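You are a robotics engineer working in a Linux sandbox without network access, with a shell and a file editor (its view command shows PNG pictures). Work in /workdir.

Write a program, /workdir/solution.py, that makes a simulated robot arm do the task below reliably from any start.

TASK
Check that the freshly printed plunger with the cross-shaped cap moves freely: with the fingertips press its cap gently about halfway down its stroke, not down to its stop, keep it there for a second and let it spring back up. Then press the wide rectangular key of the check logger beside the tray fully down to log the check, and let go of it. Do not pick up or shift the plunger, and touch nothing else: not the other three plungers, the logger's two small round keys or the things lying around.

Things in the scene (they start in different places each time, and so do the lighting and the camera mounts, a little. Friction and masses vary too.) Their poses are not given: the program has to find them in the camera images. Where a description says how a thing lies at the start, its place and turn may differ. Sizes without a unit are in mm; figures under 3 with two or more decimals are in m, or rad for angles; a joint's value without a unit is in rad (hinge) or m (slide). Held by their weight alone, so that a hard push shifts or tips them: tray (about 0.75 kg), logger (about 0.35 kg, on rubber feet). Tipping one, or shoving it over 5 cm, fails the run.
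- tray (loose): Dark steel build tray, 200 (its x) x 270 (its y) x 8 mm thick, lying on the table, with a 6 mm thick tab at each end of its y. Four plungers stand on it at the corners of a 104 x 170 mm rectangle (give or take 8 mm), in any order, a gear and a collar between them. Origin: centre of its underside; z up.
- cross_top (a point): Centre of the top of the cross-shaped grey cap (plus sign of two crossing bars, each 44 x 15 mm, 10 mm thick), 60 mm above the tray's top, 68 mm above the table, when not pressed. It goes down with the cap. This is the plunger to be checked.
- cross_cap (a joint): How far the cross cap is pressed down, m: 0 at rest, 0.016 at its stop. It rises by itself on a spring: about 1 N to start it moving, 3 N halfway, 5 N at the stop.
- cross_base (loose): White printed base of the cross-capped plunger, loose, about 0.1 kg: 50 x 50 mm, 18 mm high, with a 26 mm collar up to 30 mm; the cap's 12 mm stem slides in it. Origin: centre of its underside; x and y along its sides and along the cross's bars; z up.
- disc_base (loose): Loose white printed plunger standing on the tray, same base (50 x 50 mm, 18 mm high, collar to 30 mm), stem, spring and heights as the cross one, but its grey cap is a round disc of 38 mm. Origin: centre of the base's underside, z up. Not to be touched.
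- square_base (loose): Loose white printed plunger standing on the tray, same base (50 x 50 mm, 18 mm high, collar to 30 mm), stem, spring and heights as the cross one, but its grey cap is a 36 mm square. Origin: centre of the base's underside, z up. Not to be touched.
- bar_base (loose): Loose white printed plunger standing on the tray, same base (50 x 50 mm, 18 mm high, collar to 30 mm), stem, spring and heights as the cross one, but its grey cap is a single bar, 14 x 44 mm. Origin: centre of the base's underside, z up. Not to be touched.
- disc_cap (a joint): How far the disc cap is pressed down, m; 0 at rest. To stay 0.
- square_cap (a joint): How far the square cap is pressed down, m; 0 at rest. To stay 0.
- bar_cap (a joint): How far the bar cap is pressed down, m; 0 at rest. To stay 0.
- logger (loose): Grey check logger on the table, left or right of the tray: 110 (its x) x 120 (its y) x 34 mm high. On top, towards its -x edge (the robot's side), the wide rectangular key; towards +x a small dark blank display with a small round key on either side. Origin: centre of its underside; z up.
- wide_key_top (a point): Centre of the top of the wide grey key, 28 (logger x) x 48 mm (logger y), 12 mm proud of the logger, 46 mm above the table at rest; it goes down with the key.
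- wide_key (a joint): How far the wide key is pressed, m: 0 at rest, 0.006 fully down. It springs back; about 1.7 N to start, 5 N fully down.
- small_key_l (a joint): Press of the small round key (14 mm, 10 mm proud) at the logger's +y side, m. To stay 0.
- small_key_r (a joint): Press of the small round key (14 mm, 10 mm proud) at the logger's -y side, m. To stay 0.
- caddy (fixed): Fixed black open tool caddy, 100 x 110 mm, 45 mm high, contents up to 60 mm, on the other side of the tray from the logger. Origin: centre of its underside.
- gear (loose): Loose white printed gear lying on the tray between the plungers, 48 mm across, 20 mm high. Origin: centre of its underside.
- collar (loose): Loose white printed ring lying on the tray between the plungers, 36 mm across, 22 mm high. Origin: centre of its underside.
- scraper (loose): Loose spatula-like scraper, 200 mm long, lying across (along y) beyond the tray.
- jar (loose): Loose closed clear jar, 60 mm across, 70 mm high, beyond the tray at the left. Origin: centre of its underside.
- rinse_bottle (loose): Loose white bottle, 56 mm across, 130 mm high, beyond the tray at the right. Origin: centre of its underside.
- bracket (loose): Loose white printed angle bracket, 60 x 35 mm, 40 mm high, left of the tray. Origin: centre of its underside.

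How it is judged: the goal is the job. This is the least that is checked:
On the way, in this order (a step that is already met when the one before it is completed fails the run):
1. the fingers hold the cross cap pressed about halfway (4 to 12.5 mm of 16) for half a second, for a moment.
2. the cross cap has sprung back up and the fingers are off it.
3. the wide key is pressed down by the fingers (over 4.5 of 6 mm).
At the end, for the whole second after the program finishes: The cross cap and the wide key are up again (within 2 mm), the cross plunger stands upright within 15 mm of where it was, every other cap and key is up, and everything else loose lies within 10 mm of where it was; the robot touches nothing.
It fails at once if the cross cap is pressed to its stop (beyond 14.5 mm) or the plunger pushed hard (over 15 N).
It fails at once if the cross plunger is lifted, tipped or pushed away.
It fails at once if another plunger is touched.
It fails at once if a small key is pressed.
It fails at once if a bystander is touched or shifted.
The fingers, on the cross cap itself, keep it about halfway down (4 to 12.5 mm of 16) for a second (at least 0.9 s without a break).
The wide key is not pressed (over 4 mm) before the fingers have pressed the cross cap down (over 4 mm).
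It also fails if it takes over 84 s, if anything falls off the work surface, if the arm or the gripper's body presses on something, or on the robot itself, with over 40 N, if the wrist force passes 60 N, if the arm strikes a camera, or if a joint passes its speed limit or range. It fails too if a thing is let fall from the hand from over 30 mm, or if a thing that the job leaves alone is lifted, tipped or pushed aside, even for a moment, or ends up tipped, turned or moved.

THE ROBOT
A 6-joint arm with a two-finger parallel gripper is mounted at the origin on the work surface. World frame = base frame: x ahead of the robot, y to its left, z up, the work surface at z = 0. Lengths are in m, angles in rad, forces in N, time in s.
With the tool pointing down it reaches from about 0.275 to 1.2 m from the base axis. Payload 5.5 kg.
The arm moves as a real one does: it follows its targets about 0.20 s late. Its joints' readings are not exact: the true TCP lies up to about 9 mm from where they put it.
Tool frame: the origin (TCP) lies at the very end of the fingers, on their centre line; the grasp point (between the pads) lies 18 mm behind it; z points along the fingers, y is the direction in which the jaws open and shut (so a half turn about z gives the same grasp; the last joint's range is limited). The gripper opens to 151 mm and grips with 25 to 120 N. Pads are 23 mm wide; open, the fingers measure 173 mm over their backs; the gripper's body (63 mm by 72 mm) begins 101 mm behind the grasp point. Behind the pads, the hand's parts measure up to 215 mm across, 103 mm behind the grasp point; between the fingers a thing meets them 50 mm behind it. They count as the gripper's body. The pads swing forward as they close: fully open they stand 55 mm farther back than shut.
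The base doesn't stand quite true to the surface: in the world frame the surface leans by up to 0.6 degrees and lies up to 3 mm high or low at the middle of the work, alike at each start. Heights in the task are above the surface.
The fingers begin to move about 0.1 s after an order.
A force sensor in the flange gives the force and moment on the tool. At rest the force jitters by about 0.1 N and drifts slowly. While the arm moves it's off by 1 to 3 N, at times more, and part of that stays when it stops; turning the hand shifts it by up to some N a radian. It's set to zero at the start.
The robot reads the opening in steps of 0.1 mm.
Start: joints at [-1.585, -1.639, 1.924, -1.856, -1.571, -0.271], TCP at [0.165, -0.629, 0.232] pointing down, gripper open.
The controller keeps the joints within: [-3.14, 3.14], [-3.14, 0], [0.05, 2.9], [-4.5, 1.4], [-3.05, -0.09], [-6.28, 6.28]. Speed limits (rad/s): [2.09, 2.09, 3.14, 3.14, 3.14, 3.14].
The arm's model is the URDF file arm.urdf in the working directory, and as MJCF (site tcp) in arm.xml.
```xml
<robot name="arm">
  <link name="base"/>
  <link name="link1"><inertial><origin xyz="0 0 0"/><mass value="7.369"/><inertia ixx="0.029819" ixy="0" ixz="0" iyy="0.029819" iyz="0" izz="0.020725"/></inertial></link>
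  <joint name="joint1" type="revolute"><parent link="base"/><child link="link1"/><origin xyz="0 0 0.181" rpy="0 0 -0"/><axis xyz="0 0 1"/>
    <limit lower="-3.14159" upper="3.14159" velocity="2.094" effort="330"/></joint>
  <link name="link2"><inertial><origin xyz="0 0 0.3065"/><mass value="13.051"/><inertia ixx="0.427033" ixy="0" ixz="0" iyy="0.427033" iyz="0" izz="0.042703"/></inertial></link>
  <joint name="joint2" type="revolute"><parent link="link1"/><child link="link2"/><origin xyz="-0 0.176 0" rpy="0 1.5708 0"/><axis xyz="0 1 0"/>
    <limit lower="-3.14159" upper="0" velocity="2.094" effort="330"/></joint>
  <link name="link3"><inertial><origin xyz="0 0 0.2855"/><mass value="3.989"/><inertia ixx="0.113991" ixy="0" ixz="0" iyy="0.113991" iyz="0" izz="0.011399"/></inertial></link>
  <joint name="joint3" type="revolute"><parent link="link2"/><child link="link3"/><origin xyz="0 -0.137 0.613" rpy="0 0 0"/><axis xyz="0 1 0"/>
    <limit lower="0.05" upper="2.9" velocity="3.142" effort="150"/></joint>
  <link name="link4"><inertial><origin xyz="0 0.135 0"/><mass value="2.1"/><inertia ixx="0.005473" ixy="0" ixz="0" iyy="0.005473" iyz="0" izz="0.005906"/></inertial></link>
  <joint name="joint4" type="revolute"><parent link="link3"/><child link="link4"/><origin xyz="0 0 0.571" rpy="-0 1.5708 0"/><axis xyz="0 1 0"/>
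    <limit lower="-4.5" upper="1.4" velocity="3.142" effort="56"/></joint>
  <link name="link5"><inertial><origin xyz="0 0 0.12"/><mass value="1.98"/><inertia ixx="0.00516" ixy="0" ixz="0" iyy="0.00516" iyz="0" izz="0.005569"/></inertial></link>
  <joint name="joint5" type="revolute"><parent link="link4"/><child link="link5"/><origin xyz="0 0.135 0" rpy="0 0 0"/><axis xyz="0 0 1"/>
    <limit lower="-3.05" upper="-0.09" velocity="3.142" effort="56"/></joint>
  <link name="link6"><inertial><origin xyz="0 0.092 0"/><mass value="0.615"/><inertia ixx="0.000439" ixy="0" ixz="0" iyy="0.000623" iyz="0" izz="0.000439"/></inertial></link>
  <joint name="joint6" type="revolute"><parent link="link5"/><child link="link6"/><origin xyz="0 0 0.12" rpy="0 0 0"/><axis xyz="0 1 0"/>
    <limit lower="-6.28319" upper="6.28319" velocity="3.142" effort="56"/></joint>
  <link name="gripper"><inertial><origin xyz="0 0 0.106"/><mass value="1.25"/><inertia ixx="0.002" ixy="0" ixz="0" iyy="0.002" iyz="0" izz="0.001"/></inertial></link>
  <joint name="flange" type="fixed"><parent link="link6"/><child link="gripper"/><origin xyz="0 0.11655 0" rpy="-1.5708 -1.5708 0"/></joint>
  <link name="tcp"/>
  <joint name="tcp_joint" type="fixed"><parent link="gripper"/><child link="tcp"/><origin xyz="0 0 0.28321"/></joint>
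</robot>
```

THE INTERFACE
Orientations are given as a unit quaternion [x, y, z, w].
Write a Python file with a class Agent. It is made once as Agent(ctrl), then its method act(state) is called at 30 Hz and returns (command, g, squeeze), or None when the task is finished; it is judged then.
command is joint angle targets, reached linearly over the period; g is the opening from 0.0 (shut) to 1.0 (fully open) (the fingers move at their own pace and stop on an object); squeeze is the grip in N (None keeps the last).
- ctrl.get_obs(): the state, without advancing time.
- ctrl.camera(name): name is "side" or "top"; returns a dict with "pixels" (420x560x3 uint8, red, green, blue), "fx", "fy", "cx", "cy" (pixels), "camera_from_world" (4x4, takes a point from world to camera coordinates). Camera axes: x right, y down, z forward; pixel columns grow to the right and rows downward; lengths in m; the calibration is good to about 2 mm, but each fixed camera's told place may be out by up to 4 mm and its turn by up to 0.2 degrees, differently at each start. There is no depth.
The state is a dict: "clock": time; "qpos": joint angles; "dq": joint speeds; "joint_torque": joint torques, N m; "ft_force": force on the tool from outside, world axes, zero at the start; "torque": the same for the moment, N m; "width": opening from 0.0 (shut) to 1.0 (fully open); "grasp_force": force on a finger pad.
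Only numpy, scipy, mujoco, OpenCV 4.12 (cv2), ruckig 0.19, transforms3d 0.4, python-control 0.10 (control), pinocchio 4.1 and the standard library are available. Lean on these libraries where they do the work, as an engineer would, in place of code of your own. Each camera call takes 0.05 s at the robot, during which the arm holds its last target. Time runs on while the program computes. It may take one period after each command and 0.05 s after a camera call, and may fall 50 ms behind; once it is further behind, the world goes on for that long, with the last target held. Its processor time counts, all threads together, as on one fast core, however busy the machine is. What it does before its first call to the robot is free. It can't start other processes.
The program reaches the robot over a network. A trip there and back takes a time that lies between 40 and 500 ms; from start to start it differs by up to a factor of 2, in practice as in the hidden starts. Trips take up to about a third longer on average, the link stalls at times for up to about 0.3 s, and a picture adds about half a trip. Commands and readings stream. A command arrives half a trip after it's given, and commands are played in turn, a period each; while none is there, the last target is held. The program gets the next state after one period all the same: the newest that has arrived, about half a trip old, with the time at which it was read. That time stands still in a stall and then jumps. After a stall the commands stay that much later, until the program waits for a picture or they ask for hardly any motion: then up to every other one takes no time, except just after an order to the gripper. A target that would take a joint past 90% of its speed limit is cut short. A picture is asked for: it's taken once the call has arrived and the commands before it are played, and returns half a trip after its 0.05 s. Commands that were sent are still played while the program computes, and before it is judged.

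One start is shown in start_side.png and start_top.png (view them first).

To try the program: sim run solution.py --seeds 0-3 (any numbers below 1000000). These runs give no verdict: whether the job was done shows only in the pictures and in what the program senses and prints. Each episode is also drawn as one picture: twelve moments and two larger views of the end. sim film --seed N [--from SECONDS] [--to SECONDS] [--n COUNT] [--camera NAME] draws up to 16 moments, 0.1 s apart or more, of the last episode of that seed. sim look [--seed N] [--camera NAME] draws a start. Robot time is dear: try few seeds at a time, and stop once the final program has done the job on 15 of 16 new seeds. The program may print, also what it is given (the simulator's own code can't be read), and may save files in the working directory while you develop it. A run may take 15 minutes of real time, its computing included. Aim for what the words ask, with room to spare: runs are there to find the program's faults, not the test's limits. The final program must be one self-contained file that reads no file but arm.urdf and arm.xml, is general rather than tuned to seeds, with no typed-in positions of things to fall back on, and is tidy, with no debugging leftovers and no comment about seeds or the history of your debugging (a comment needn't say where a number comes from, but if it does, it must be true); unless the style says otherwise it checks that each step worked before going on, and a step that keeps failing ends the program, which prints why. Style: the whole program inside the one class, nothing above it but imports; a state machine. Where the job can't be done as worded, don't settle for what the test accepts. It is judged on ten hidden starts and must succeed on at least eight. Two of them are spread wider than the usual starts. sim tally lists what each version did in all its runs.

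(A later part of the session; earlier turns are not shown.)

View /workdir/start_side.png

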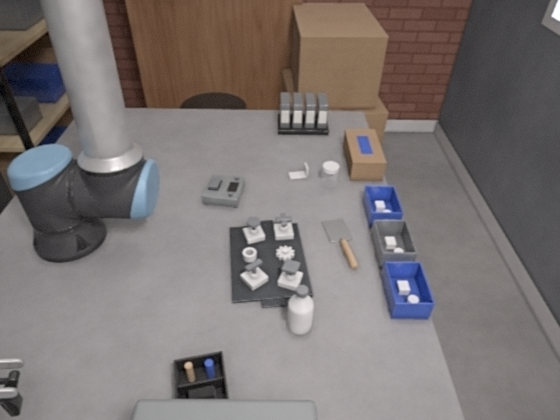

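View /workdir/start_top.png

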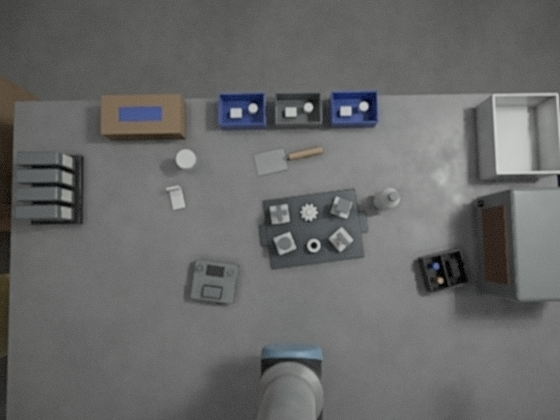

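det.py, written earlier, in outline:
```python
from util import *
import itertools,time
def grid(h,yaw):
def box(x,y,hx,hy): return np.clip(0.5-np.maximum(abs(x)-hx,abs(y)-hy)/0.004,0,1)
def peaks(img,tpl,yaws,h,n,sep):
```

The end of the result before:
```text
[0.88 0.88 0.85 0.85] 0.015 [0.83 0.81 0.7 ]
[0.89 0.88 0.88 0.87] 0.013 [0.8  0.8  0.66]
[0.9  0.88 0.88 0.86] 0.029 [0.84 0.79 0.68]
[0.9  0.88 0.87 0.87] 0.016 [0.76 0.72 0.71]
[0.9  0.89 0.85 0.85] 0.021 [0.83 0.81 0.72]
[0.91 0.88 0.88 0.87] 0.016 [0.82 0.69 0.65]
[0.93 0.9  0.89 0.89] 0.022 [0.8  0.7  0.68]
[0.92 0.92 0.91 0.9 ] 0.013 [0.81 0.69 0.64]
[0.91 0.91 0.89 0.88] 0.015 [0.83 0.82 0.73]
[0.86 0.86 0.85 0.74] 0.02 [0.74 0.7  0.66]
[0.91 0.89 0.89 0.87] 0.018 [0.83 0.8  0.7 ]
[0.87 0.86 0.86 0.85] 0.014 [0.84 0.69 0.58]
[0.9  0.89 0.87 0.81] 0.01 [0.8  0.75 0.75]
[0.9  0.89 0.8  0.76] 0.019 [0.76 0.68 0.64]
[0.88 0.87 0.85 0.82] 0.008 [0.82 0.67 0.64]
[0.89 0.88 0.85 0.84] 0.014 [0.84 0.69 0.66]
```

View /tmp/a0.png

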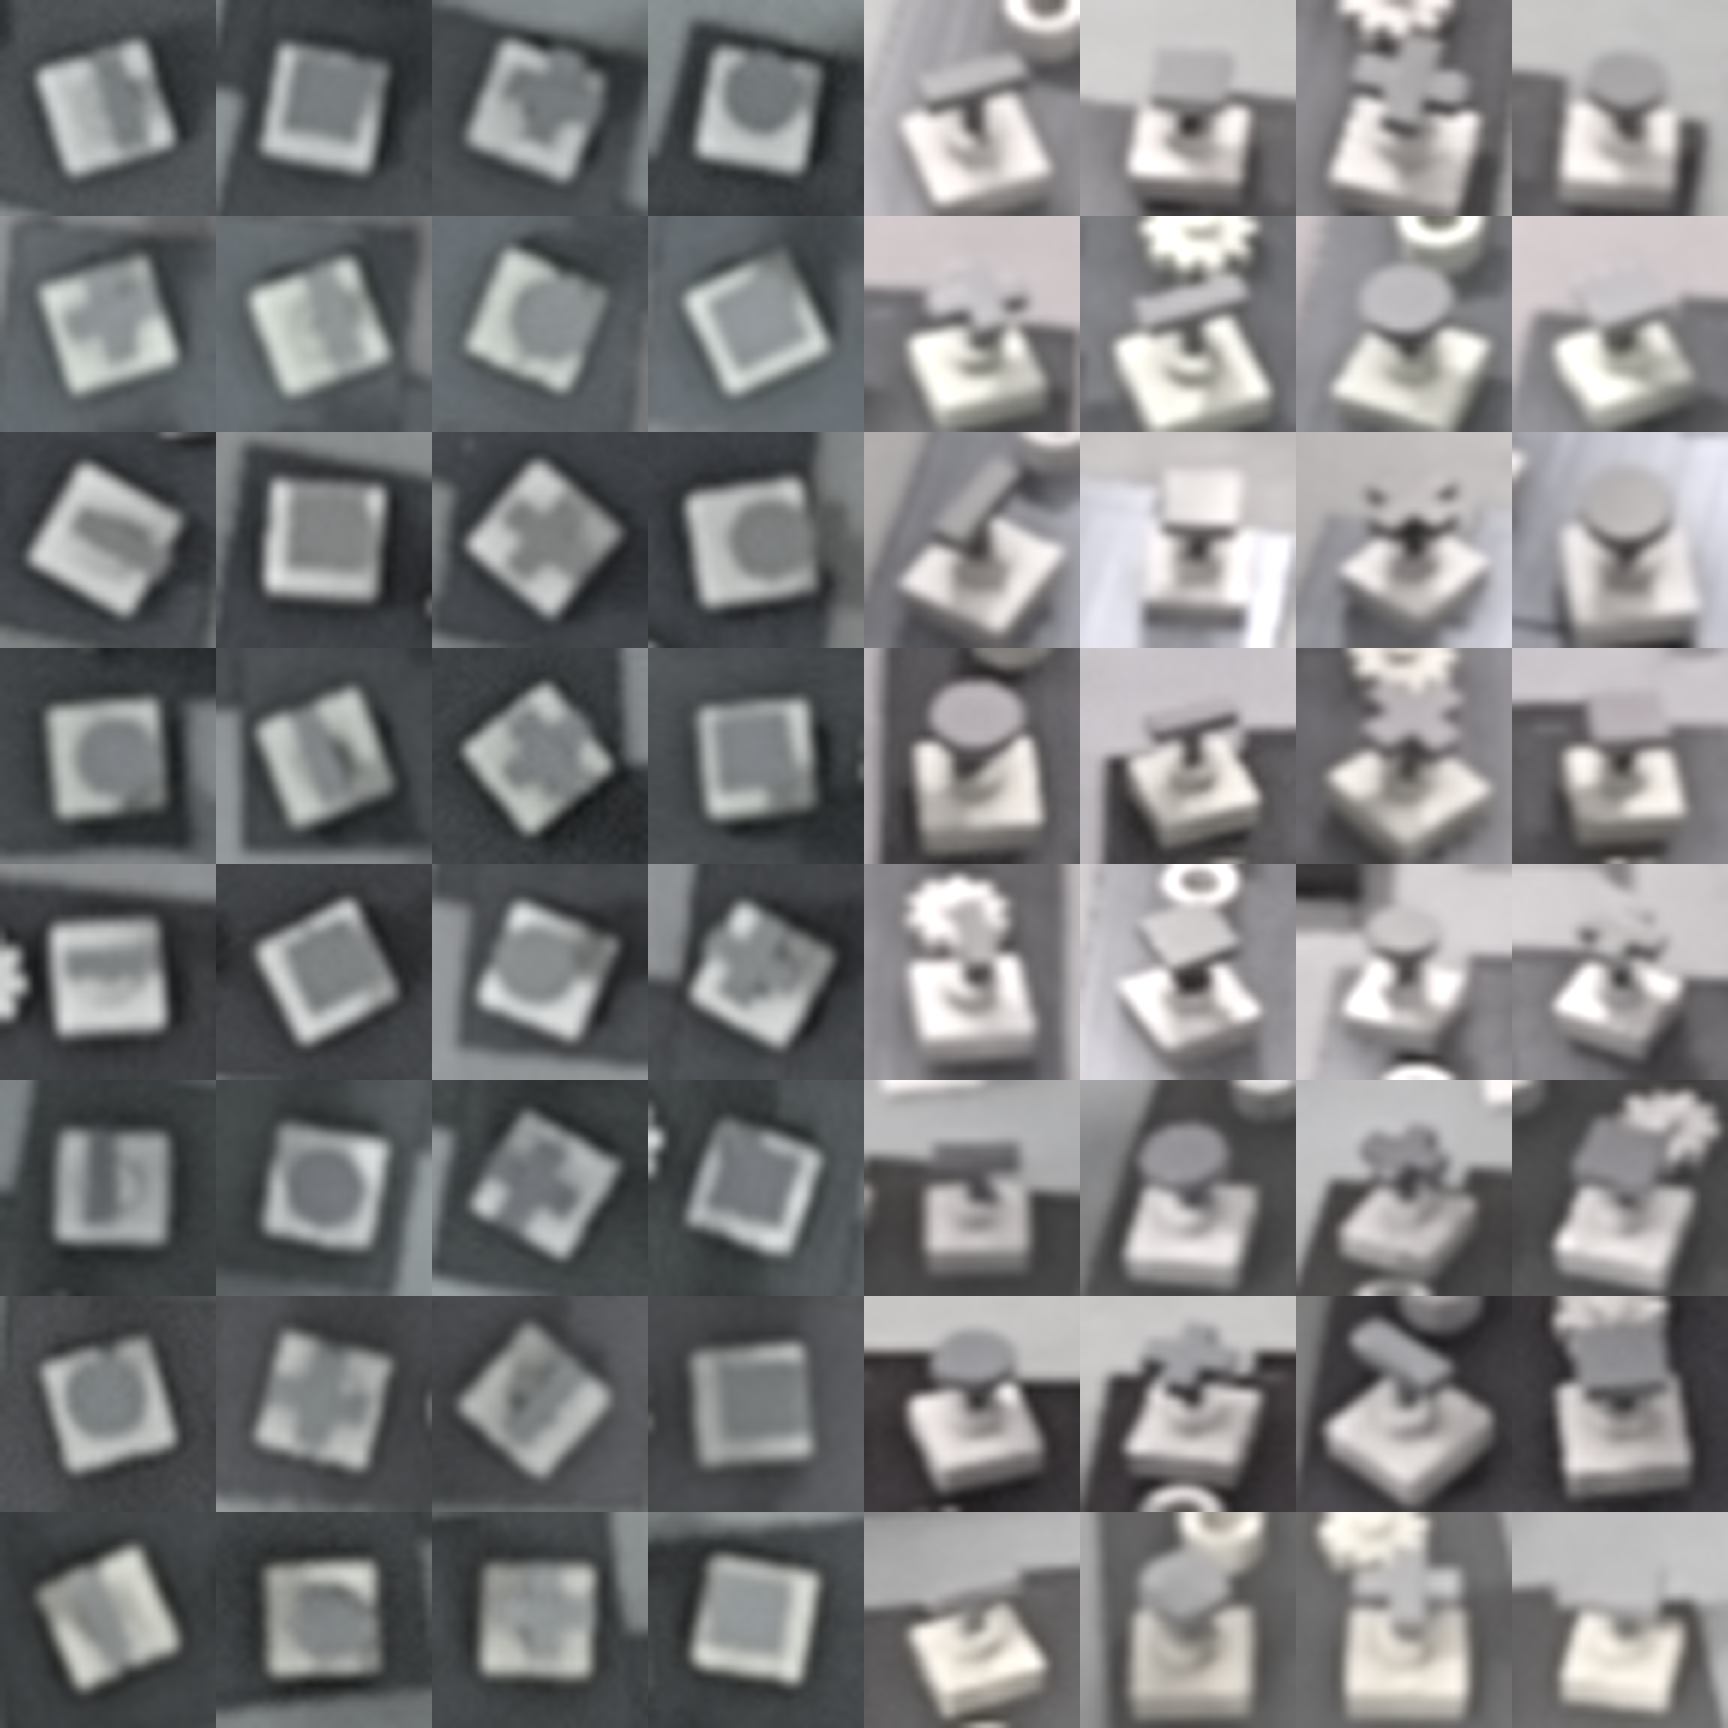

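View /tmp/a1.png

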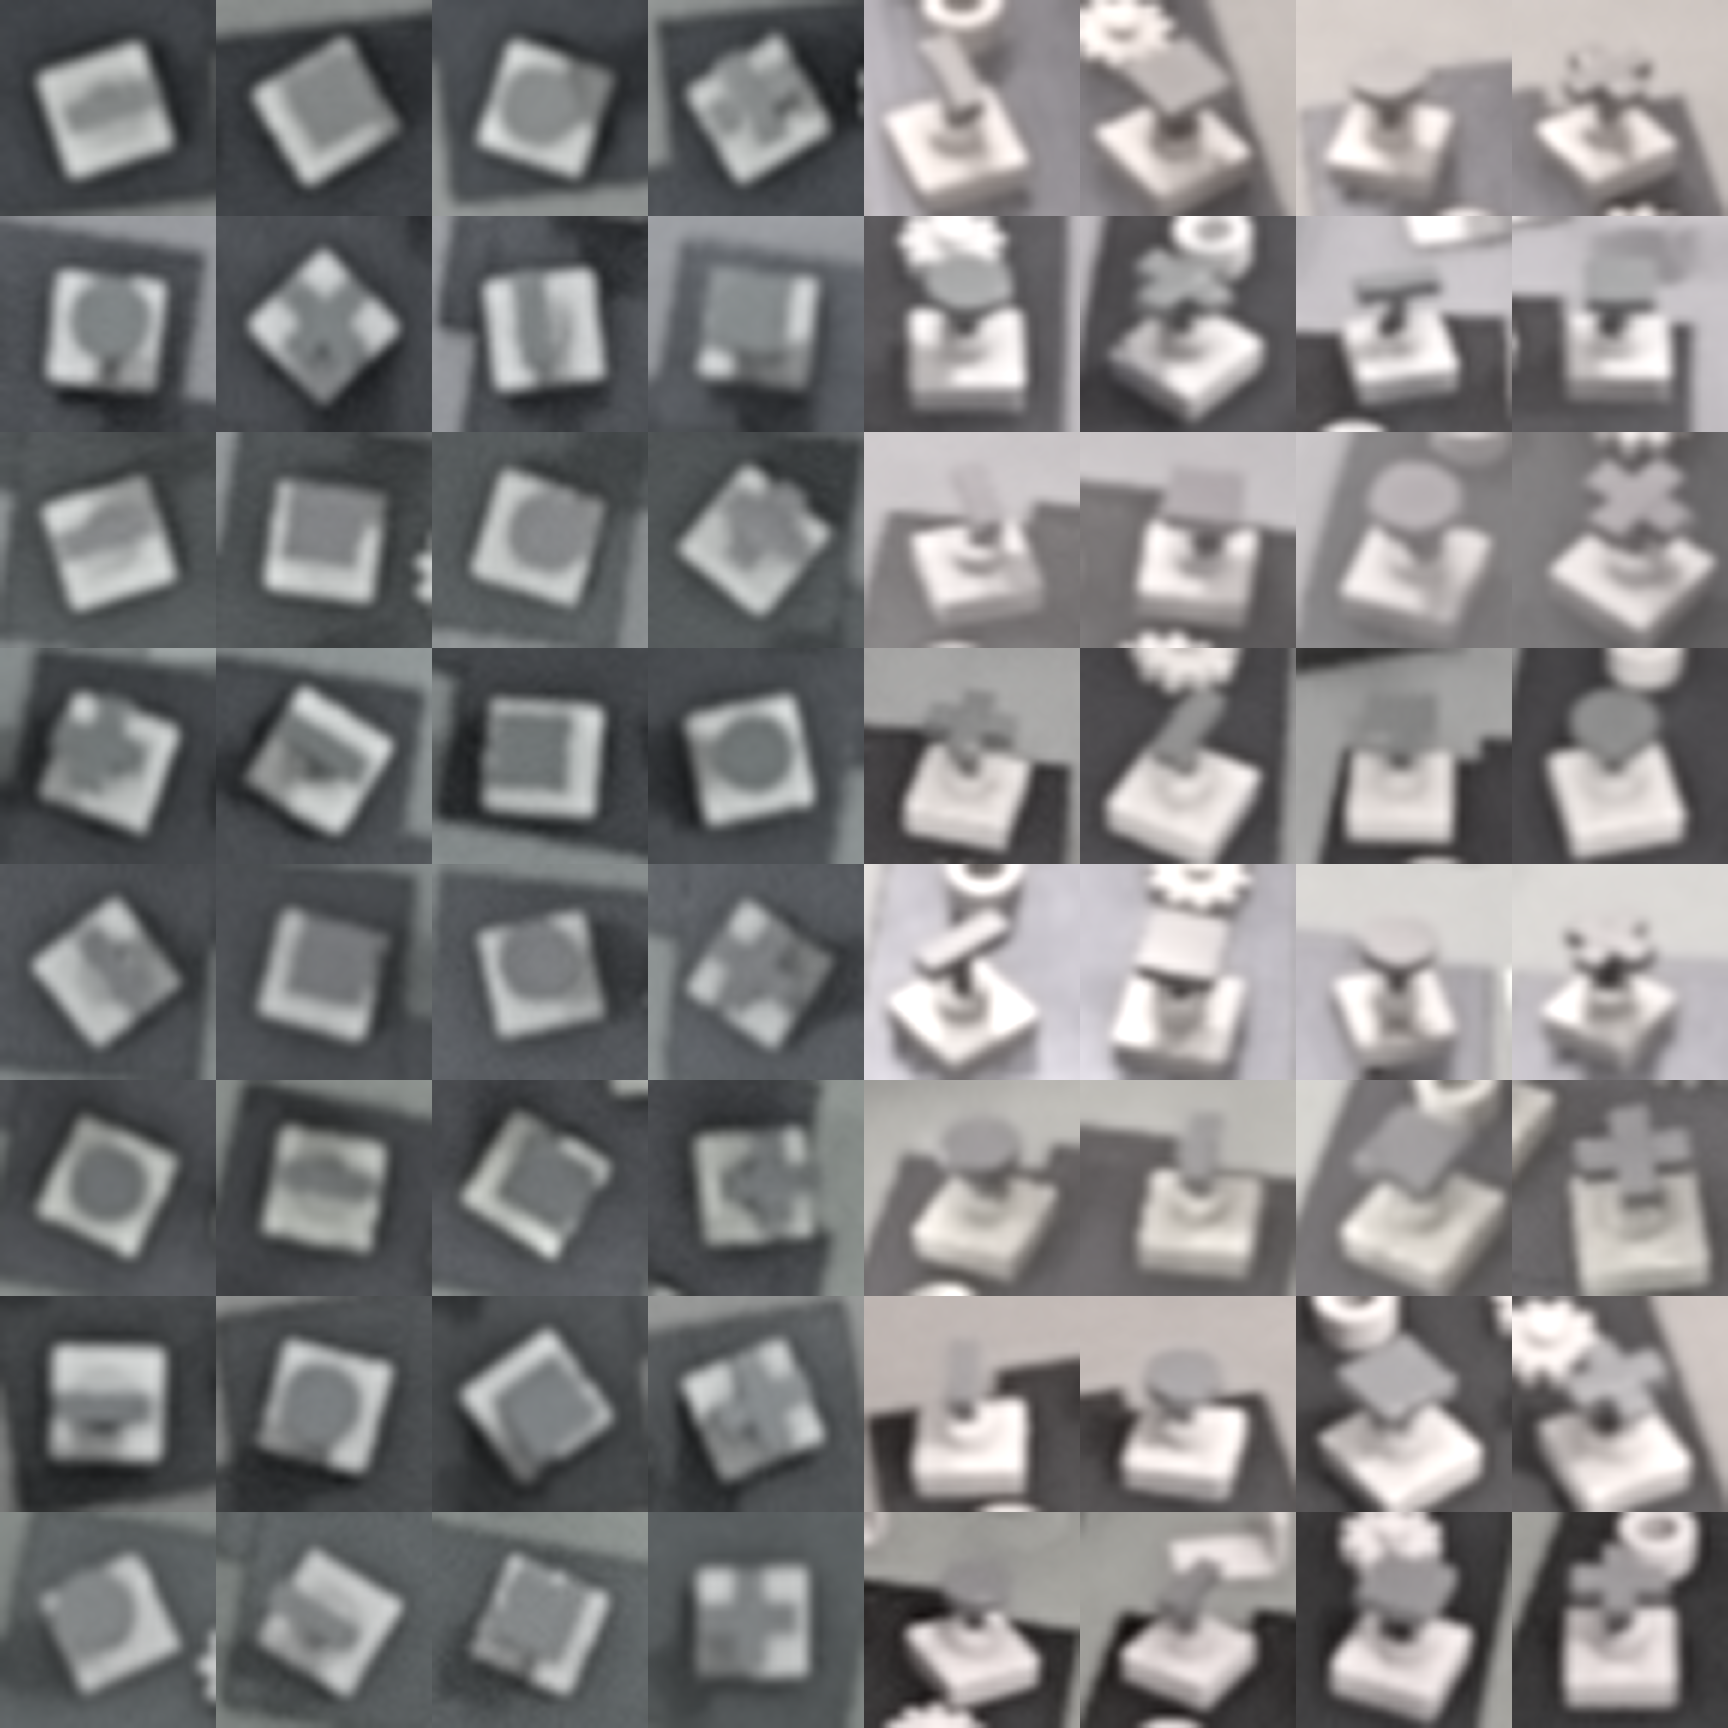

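```bash
cd /workdir; cat > fit.py <<'E'
from det import *
from scipy.optimize import least_squares
from scipy.special import ndtr
def sbox(x,y,a,b): return np.maximum(abs(x)-a,abs(y)-b)
CAPS={'cross':lambda x,y:np.minimum(sbox(x,y,.022,.0075),sbox(x,y,.0075,.022)),
 'disc':lambda x,y:np.hypot(x,y)-.019,'square':lambda x,y:sbox(x,y,.018,.018),
 'barx':lambda x,y:sbox(x,y,.022,.007),'bary':lambda x,y:sbox(x,y,.007,.022)}
def patch(c,p,r):
    u,v=np.round(proj(c,np.array([p[0],p[1],0.04]))).astype(int)
    U,V=np.meshgrid(np.arange(u-r,u+r+1),np.arange(v-r,v+r+1))
    T=np.linalg.inv(c['camera_from_world'])
    d=np.stack([(U-c['cx'])/c['fx'],(V-c['cy'])/c['fy'],np.ones(U.shape)],-1)@T[:3,:3].T
    sl=d[...,:2]/d[...,2:]; o=T[:2,3]-sl*T[2,3]
    keep=np.hypot(*np.moveaxis(o+sl*0.035-p[:2],-1,0))<0.043
    return o[keep],sl[keep],c['grey'][V,U][keep],keep
BL=0.0020
def layers(pa,pose,shape,light=None):
    o,sl=pa[:2]; c,s=np.cos(pose[2]),np.sin(pose[2]); R=np.array([[c,-s],[s,c]])
    o=((o-pose[:2])@R).T; sl=(sl@R).T
    at=lambda z:o+sl*z
    cov=lambda d:ndtr(-d/BL)
    cap=CAPS[shape]
    ct=cov(cap(*at(.068))); cs=np.maximum(ct,cov(cap(*at(.058))))
    bt=cov(sbox(*at(.026),.025,.025)); bs=np.maximum(bt,cov(sbox(*at(.008),.025,.025)))
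    col=cov(np.minimum(np.hypot(*at(.038)),np.hypot(*at(.028)))-.013)
    v=1-cs
    L=[ct,cs-ct,v*bt,v*(bs-bt),v*(1-bs),v*col]
    if light is not None:
        l=(light@R)[:,None]; g=at(.026)
        d=np.minimum(cap(*(g+l*.032)),cap(*(g+l*.042)))
        for h,r in ((.006,.013),(.012,.013),(.02,.006),(.027,.006)): d=np.minimum(d,np.hypot(*(g+l*h))-r)
        L.append(v*bt*cov(d))
    return np.array(L).T
def resid(pa,pose,shape,light=None):
    A=layers(pa,pose,shape,light); y=pa[2]
    w=np.linalg.solve(A.T@A+1e-4*np.eye(A.shape[1]),A.T@y)
    if light is not None and w[-1]>0:
        A=A[:,:-1]; w=np.linalg.solve(A.T@A+1e-4*np.eye(A.shape[1]),A.T@y)
    return A@w-y
def cost(pa,pose,shape,light=None):
    r=resid(pa,pose,shape,light); return np.mean(r**2)
def refine(pa,pose,shape,light=None):
    r=least_squares(lambda p:resid(pa,p,shape,light),pose,x_scale=[.001,.001,.05],max_nfev=6,diff_step=None)
    return r.x,np.mean(r.fun**2)
TRUTH=[2,0,2,2,3,2,1,2,3,1,3,0,3,3,3,3]
def assign(C):
    C=np.log(np.c_[C[:,:3],C[:,3:].min(1)])
    tot=np.full(4,1e9)
    for pm in itertools.permutations(range(4)): tot[pm[0]]=min(tot[pm[0]],C[pm,range(4)].sum())
    o=np.argsort(tot); return o[0],tot[o[1]]-tot[o[0]]
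if __name__=='__main__':
  D=load(); rows=[]
  for k,d in enumerate(D):
    t=time.time()
    p,_,_=bases(d['top']); pas=[patch(d['top'],x,18) for x in p]
    F=[[refine(pa,x[:3],s) for s in CAPS] for pa,x in zip(pas,p)]
    C=np.array([[f[1] for f in r] for r in F]); a0=assign(C)
    names=list(CAPS)
    lights=[np.array([a,b]) for a in np.arange(-1.2,1.21,.2) for b in np.arange(-1.2,1.21,.2)]
    bs=C.argmin(1)
    li=min(lights,key=lambda l:sum(np.log(cost(pas[i],F[i][bs[i]][0],names[bs[i]],l)) for i in range(4)))
    F2=[[refine(pa,f[0],s,li) for s,f in zip(CAPS,r)] for pa,r in zip(pas,F)]
    C2=np.array([[f[1] for f in r] for r in F2]); a1=assign(C2)
    print(k,TRUTH[k] if k<16 else '?',a0[0],round(a0[1],2),a1[0],round(a1[1],2),li.round(1),np.sqrt(C2[a1[0]]).round(1),np.sqrt(C2.min(1)).round(1),round(time.time()-t,2))
    row=[]
    for i in range(4):
        j=C2[i].argmin(); r=resid(pas[i],F2[i][j][0],names[j],li)
        for v in (pas[i][2],pas[i][2]+r):
            im=np.zeros(pas[i][3].shape); im[pas[i][3]]=v; row.append(cv2.resize(im,None,fx=4,fy=4,interpolation=cv2.INTER_CUBIC))
    rows.append(np.hstack(row))
  cv2.imwrite('/tmp/a.png',np.clip(np.vstack(rows[:10])*1.2,0,255).astype(np.uint8))
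E
OMP_NUM_THREADS=1 python fit.py
```

View /tmp/a.png

```text
0 2 2 0.37 2 0.57 [-0.4  1. ] [11.  12.7 14.4 13.3 12.7] [ 8.9 10.  11.  15.2] 0.37
1 0 0 0.32 0 0.77 [-0.8  0.6] [ 9.3 10.4 12.4 11.7 11.5] [ 9.3 10.1  9.1 10.8] 0.36
2 2 2 0.64 2 0.78 [0.2 1. ] [10.5 13.2 15.4 13.6 14.4] [ 8.7 13.5 10.5 11.4] 0.37
3 2 2 0.5 2 0.7 [0.8 1. ] [ 9.2 10.9 12.5 12.1 11.6] [10.5 11.3  9.2 10. ] 0.36
4 3 3 0.12 3 0.43 [-0.2  0.8] [14.5 15.6 17.2 16.8 16.4] [14.   9.8 16.8 14.5] 0.36
5 2 2 0.85 2 0.99 [-0.8 -0.4] [ 8.6 11.8 13.6 10.7 11.8] [ 8.3 10.6  8.6 11.2] 0.36
6 1 1 0.55 1 0.71 [-1.2  0.2] [ 8.8 10.2 12.1 11.2 10.4] [6.8 8.8 9.2 9.3] 0.36
7 2 2 0.35 2 0.52 [-0.6 -1. ] [ 8.6  9.6 10.6 10.2 10.1] [ 8.4 11.6  8.6  8.5] 0.36
8 3 3 0.29 3 0.74 [-0.4  1. ] [ 9.5 11.7 13.1 11.5 11.8] [ 8.6  9.5 11.   9.5] 0.36
9 1 1 0.21 1 1.1 [1.  0.2] [ 9.5 13.9 16.7 14.1 13.8] [13.7  9.5 14.5 16.7] 0.37
10 3 3 0.58 3 0.86 [-0.8  0.6] [ 8.1  9.4 11.2 11.3  9.3] [7.5 6.9 8.  8.1] 0.37
11 0 0 0.38 0 1.02 [ 0.2 -1. ] [ 8.1 10.7 12.7 10.7 11.6] [ 8.1 12.7 12.4 11.1] 0.37
12 3 3 0.15 3 0.95 [-0.   0.8] [10.6 13.3 15.2 13.4 13.9] [ 7.4  7.6  8.6 10.6] 0.37
13 3 3 0.22 3 0.49 [-1.  -0.2] [17.3 18.8 19.1 19.2 17.8] [ 8.4  8.2 12.  17.3] 0.37
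14 3 3 0.12 3 0.96 [ 0.8 -0.4] [11.9 15.  16.8 14.3 15.1] [10.  10.1  9.8 11.9] 0.36
15 3 3 0.15 3 1.21 [ 1.2 -1.2] [ 8.6 12.  14.4 11.9 12.2] [ 7.9  8.3 11.2  8.6] 0.36
```

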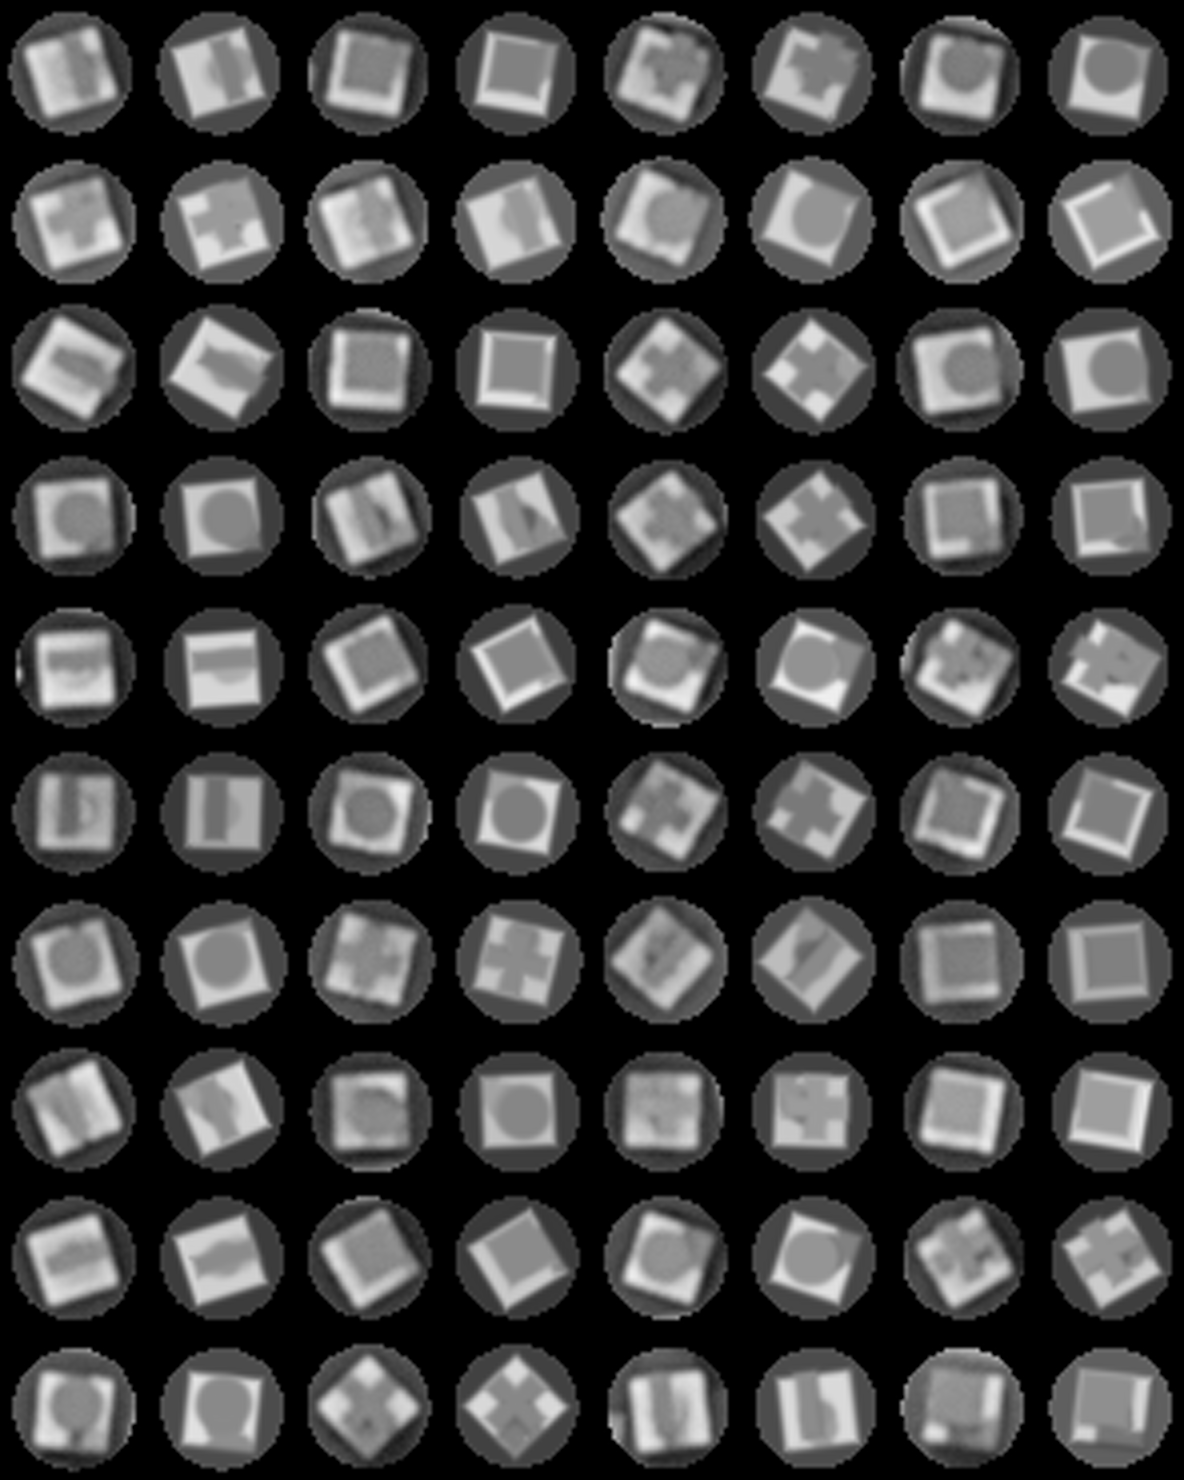

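```bash
cd /workdir; cat > tune.py <<'E'
import fit
from fit import *
D=load(); PP=[bases(d['top'])[0] for d in D]
names=list(CAPS)
def run(gam,bl,m):
  fit.BL=bl; out=[]
  for k,d in enumerate(D):
    p=PP[k]; pas=[]
    for x in p:
        o,sl,g,_=patch(d['top'],x,18); c,s=np.cos(x[2]),np.sin(x[2]); R=np.array([[c,-s],[s,c]])
        l=(o+sl*.026-x[:2])@R; kp=sbox(*l.T,.025,.025)<m
        pas.append((o[kp],sl[kp],150*(g[kp]/150)**gam/gam))
    F=[[refine(pa,x[:3],s) for s in CAPS] for pa,x in zip(pas,p)]
    C=np.array([[f[1] for f in r] for r in F])
    lights=[np.array([a,b]) for a in np.arange(-1.2,1.21,.2) for b in np.arange(-1.2,1.21,.2)]
    bs=C.argmin(1)
    li=min(lights,key=lambda l:sum(np.log(cost(pas[i],F[i][bs[i]][0],names[bs[i]],l)) for i in range(4)))
    C2=np.array([[refine(pa,f[0],s,li)[1] for s,f in zip(CAPS,r)] for pa,r in zip(pas,F)]); a1=assign(C2)
    out.append((a1[1]*(1 if a1[0]==TRUTH[k] else -1),np.sqrt(C2.min(1)).mean()))
  out=np.array(out); print(gam,bl,m,np.sort(out[:,0])[:4].round(2),out.mean(0).round(2),flush=True)
for a in [(1,.002,.005),(1,.0025,.005),(2.2,.002,.005),(2.2,.0025,.005),(1,.002,.002),(2.2,.002,.002),(2.2,.0025,.002),(2.2,.0015,.003),(1.6,.002,.003)]: run(*a)
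E
OMP_NUM_THREADS=1 python tune.py
cat > lg.py <<'E'
from det import *
def tpl(x,y):
    return -1.0*box(x-.028,y,.014,.023)-0.8*(box(x+.024,y,.0175,.0275)-box(x+.024,y,.014,.024))
if __name__=='__main__':
  D=load(); ims=[]
  for d in D:
    c=d['top']; img=np.log(np.maximum(rect(c,CTR,0.035,HALF,RES),0)+10)
    P=peaks(img,tpl,np.radians(np.arange(-60,61,5)),0.052,3,0.06); print(P[0].round(3),P[1:,3].round(2))
    ims.append(rect(c,P[0],0.034,(.075,.075),.0005,P[0][2]))
  ims=[i/np.median(i[100:200,100:200])*150 for i in ims]
  cv2.imwrite('/tmp/a.png',np.vstack([np.hstack(ims[i:i+4]) for i in range(0,16,4)]).clip(0,255).astype(np.uint8))
  cv2.imwrite('/tmp/b.png',cv2.resize(np.mean(ims,0),None,fx=3,fy=3).clip(0,255).astype(np.uint8))
E
python lg.py
```

View /tmp/a.png

View /tmp/b.png

```text
1 0.002 0.005 [0.9  1.04 1.25 1.25] [1.49 8.69]
1 0.0025 0.005 [0.9  1.09 1.19 1.24] [1.46 8.34]
2.2 0.002 0.005 [1.21 1.44 1.44 1.46] [1.95 6.22]
2.2 0.0025 0.005 [1.03 1.3  1.41 1.48] [1.87 6.17]
1 0.002 0.002 [1.03 1.36 1.53 1.53] [1.82 7.85]
2.2 0.002 0.002 [1.24 1.48 1.5  1.57] [2.01 6.6 ]
2.2 0.0025 0.002 [1.2  1.33 1.54 1.54] [1.94 6.5 ]
2.2 0.0015 0.003 [1.19 1.24 1.4  1.47] [1.82 7.1 ]
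1.6 0.002 0.003 [1.2  1.39 1.49 1.51] [1.91 7.06]
[ 0.502 -0.396  0.175  0.79 ] [0.66 0.59]
[ 0.462 -0.334 -0.087  0.823] [0.62 0.62]
[ 0.45  -0.392  0.262  0.776] [0.7 0.7]
[0.514 0.314 0.262 0.662] [0.66 0.65]
[ 0.484 -0.278  0.     0.834] [0.61 0.58]
[ 0.398 -0.222  0.087  0.767] [0.67 0.64]
[0.41  0.296 0.175 0.746] [0.62 0.61]
[ 0.404 -0.346 -0.087  0.745] [0.63 0.61]
[ 0.446 -0.288  0.175  0.758] [0.67 0.66]
[ 0.492  0.346 -0.175  0.748] [0.63 0.61]
[0.454 0.296 0.087 0.757] [0.64 0.61]
[ 0.854 -0.258  0.698  0.626] [0.61 0.59]
[0.726 0.23  1.047 0.664] [0.66 0.65]
[ 0.444 -0.418  0.262  0.767] [0.64 0.63]
[ 0.446 -0.326  0.175  0.773] [0.68 0.67]
[ 0.55   0.242 -0.611  0.718] [0.71 0.69]
```

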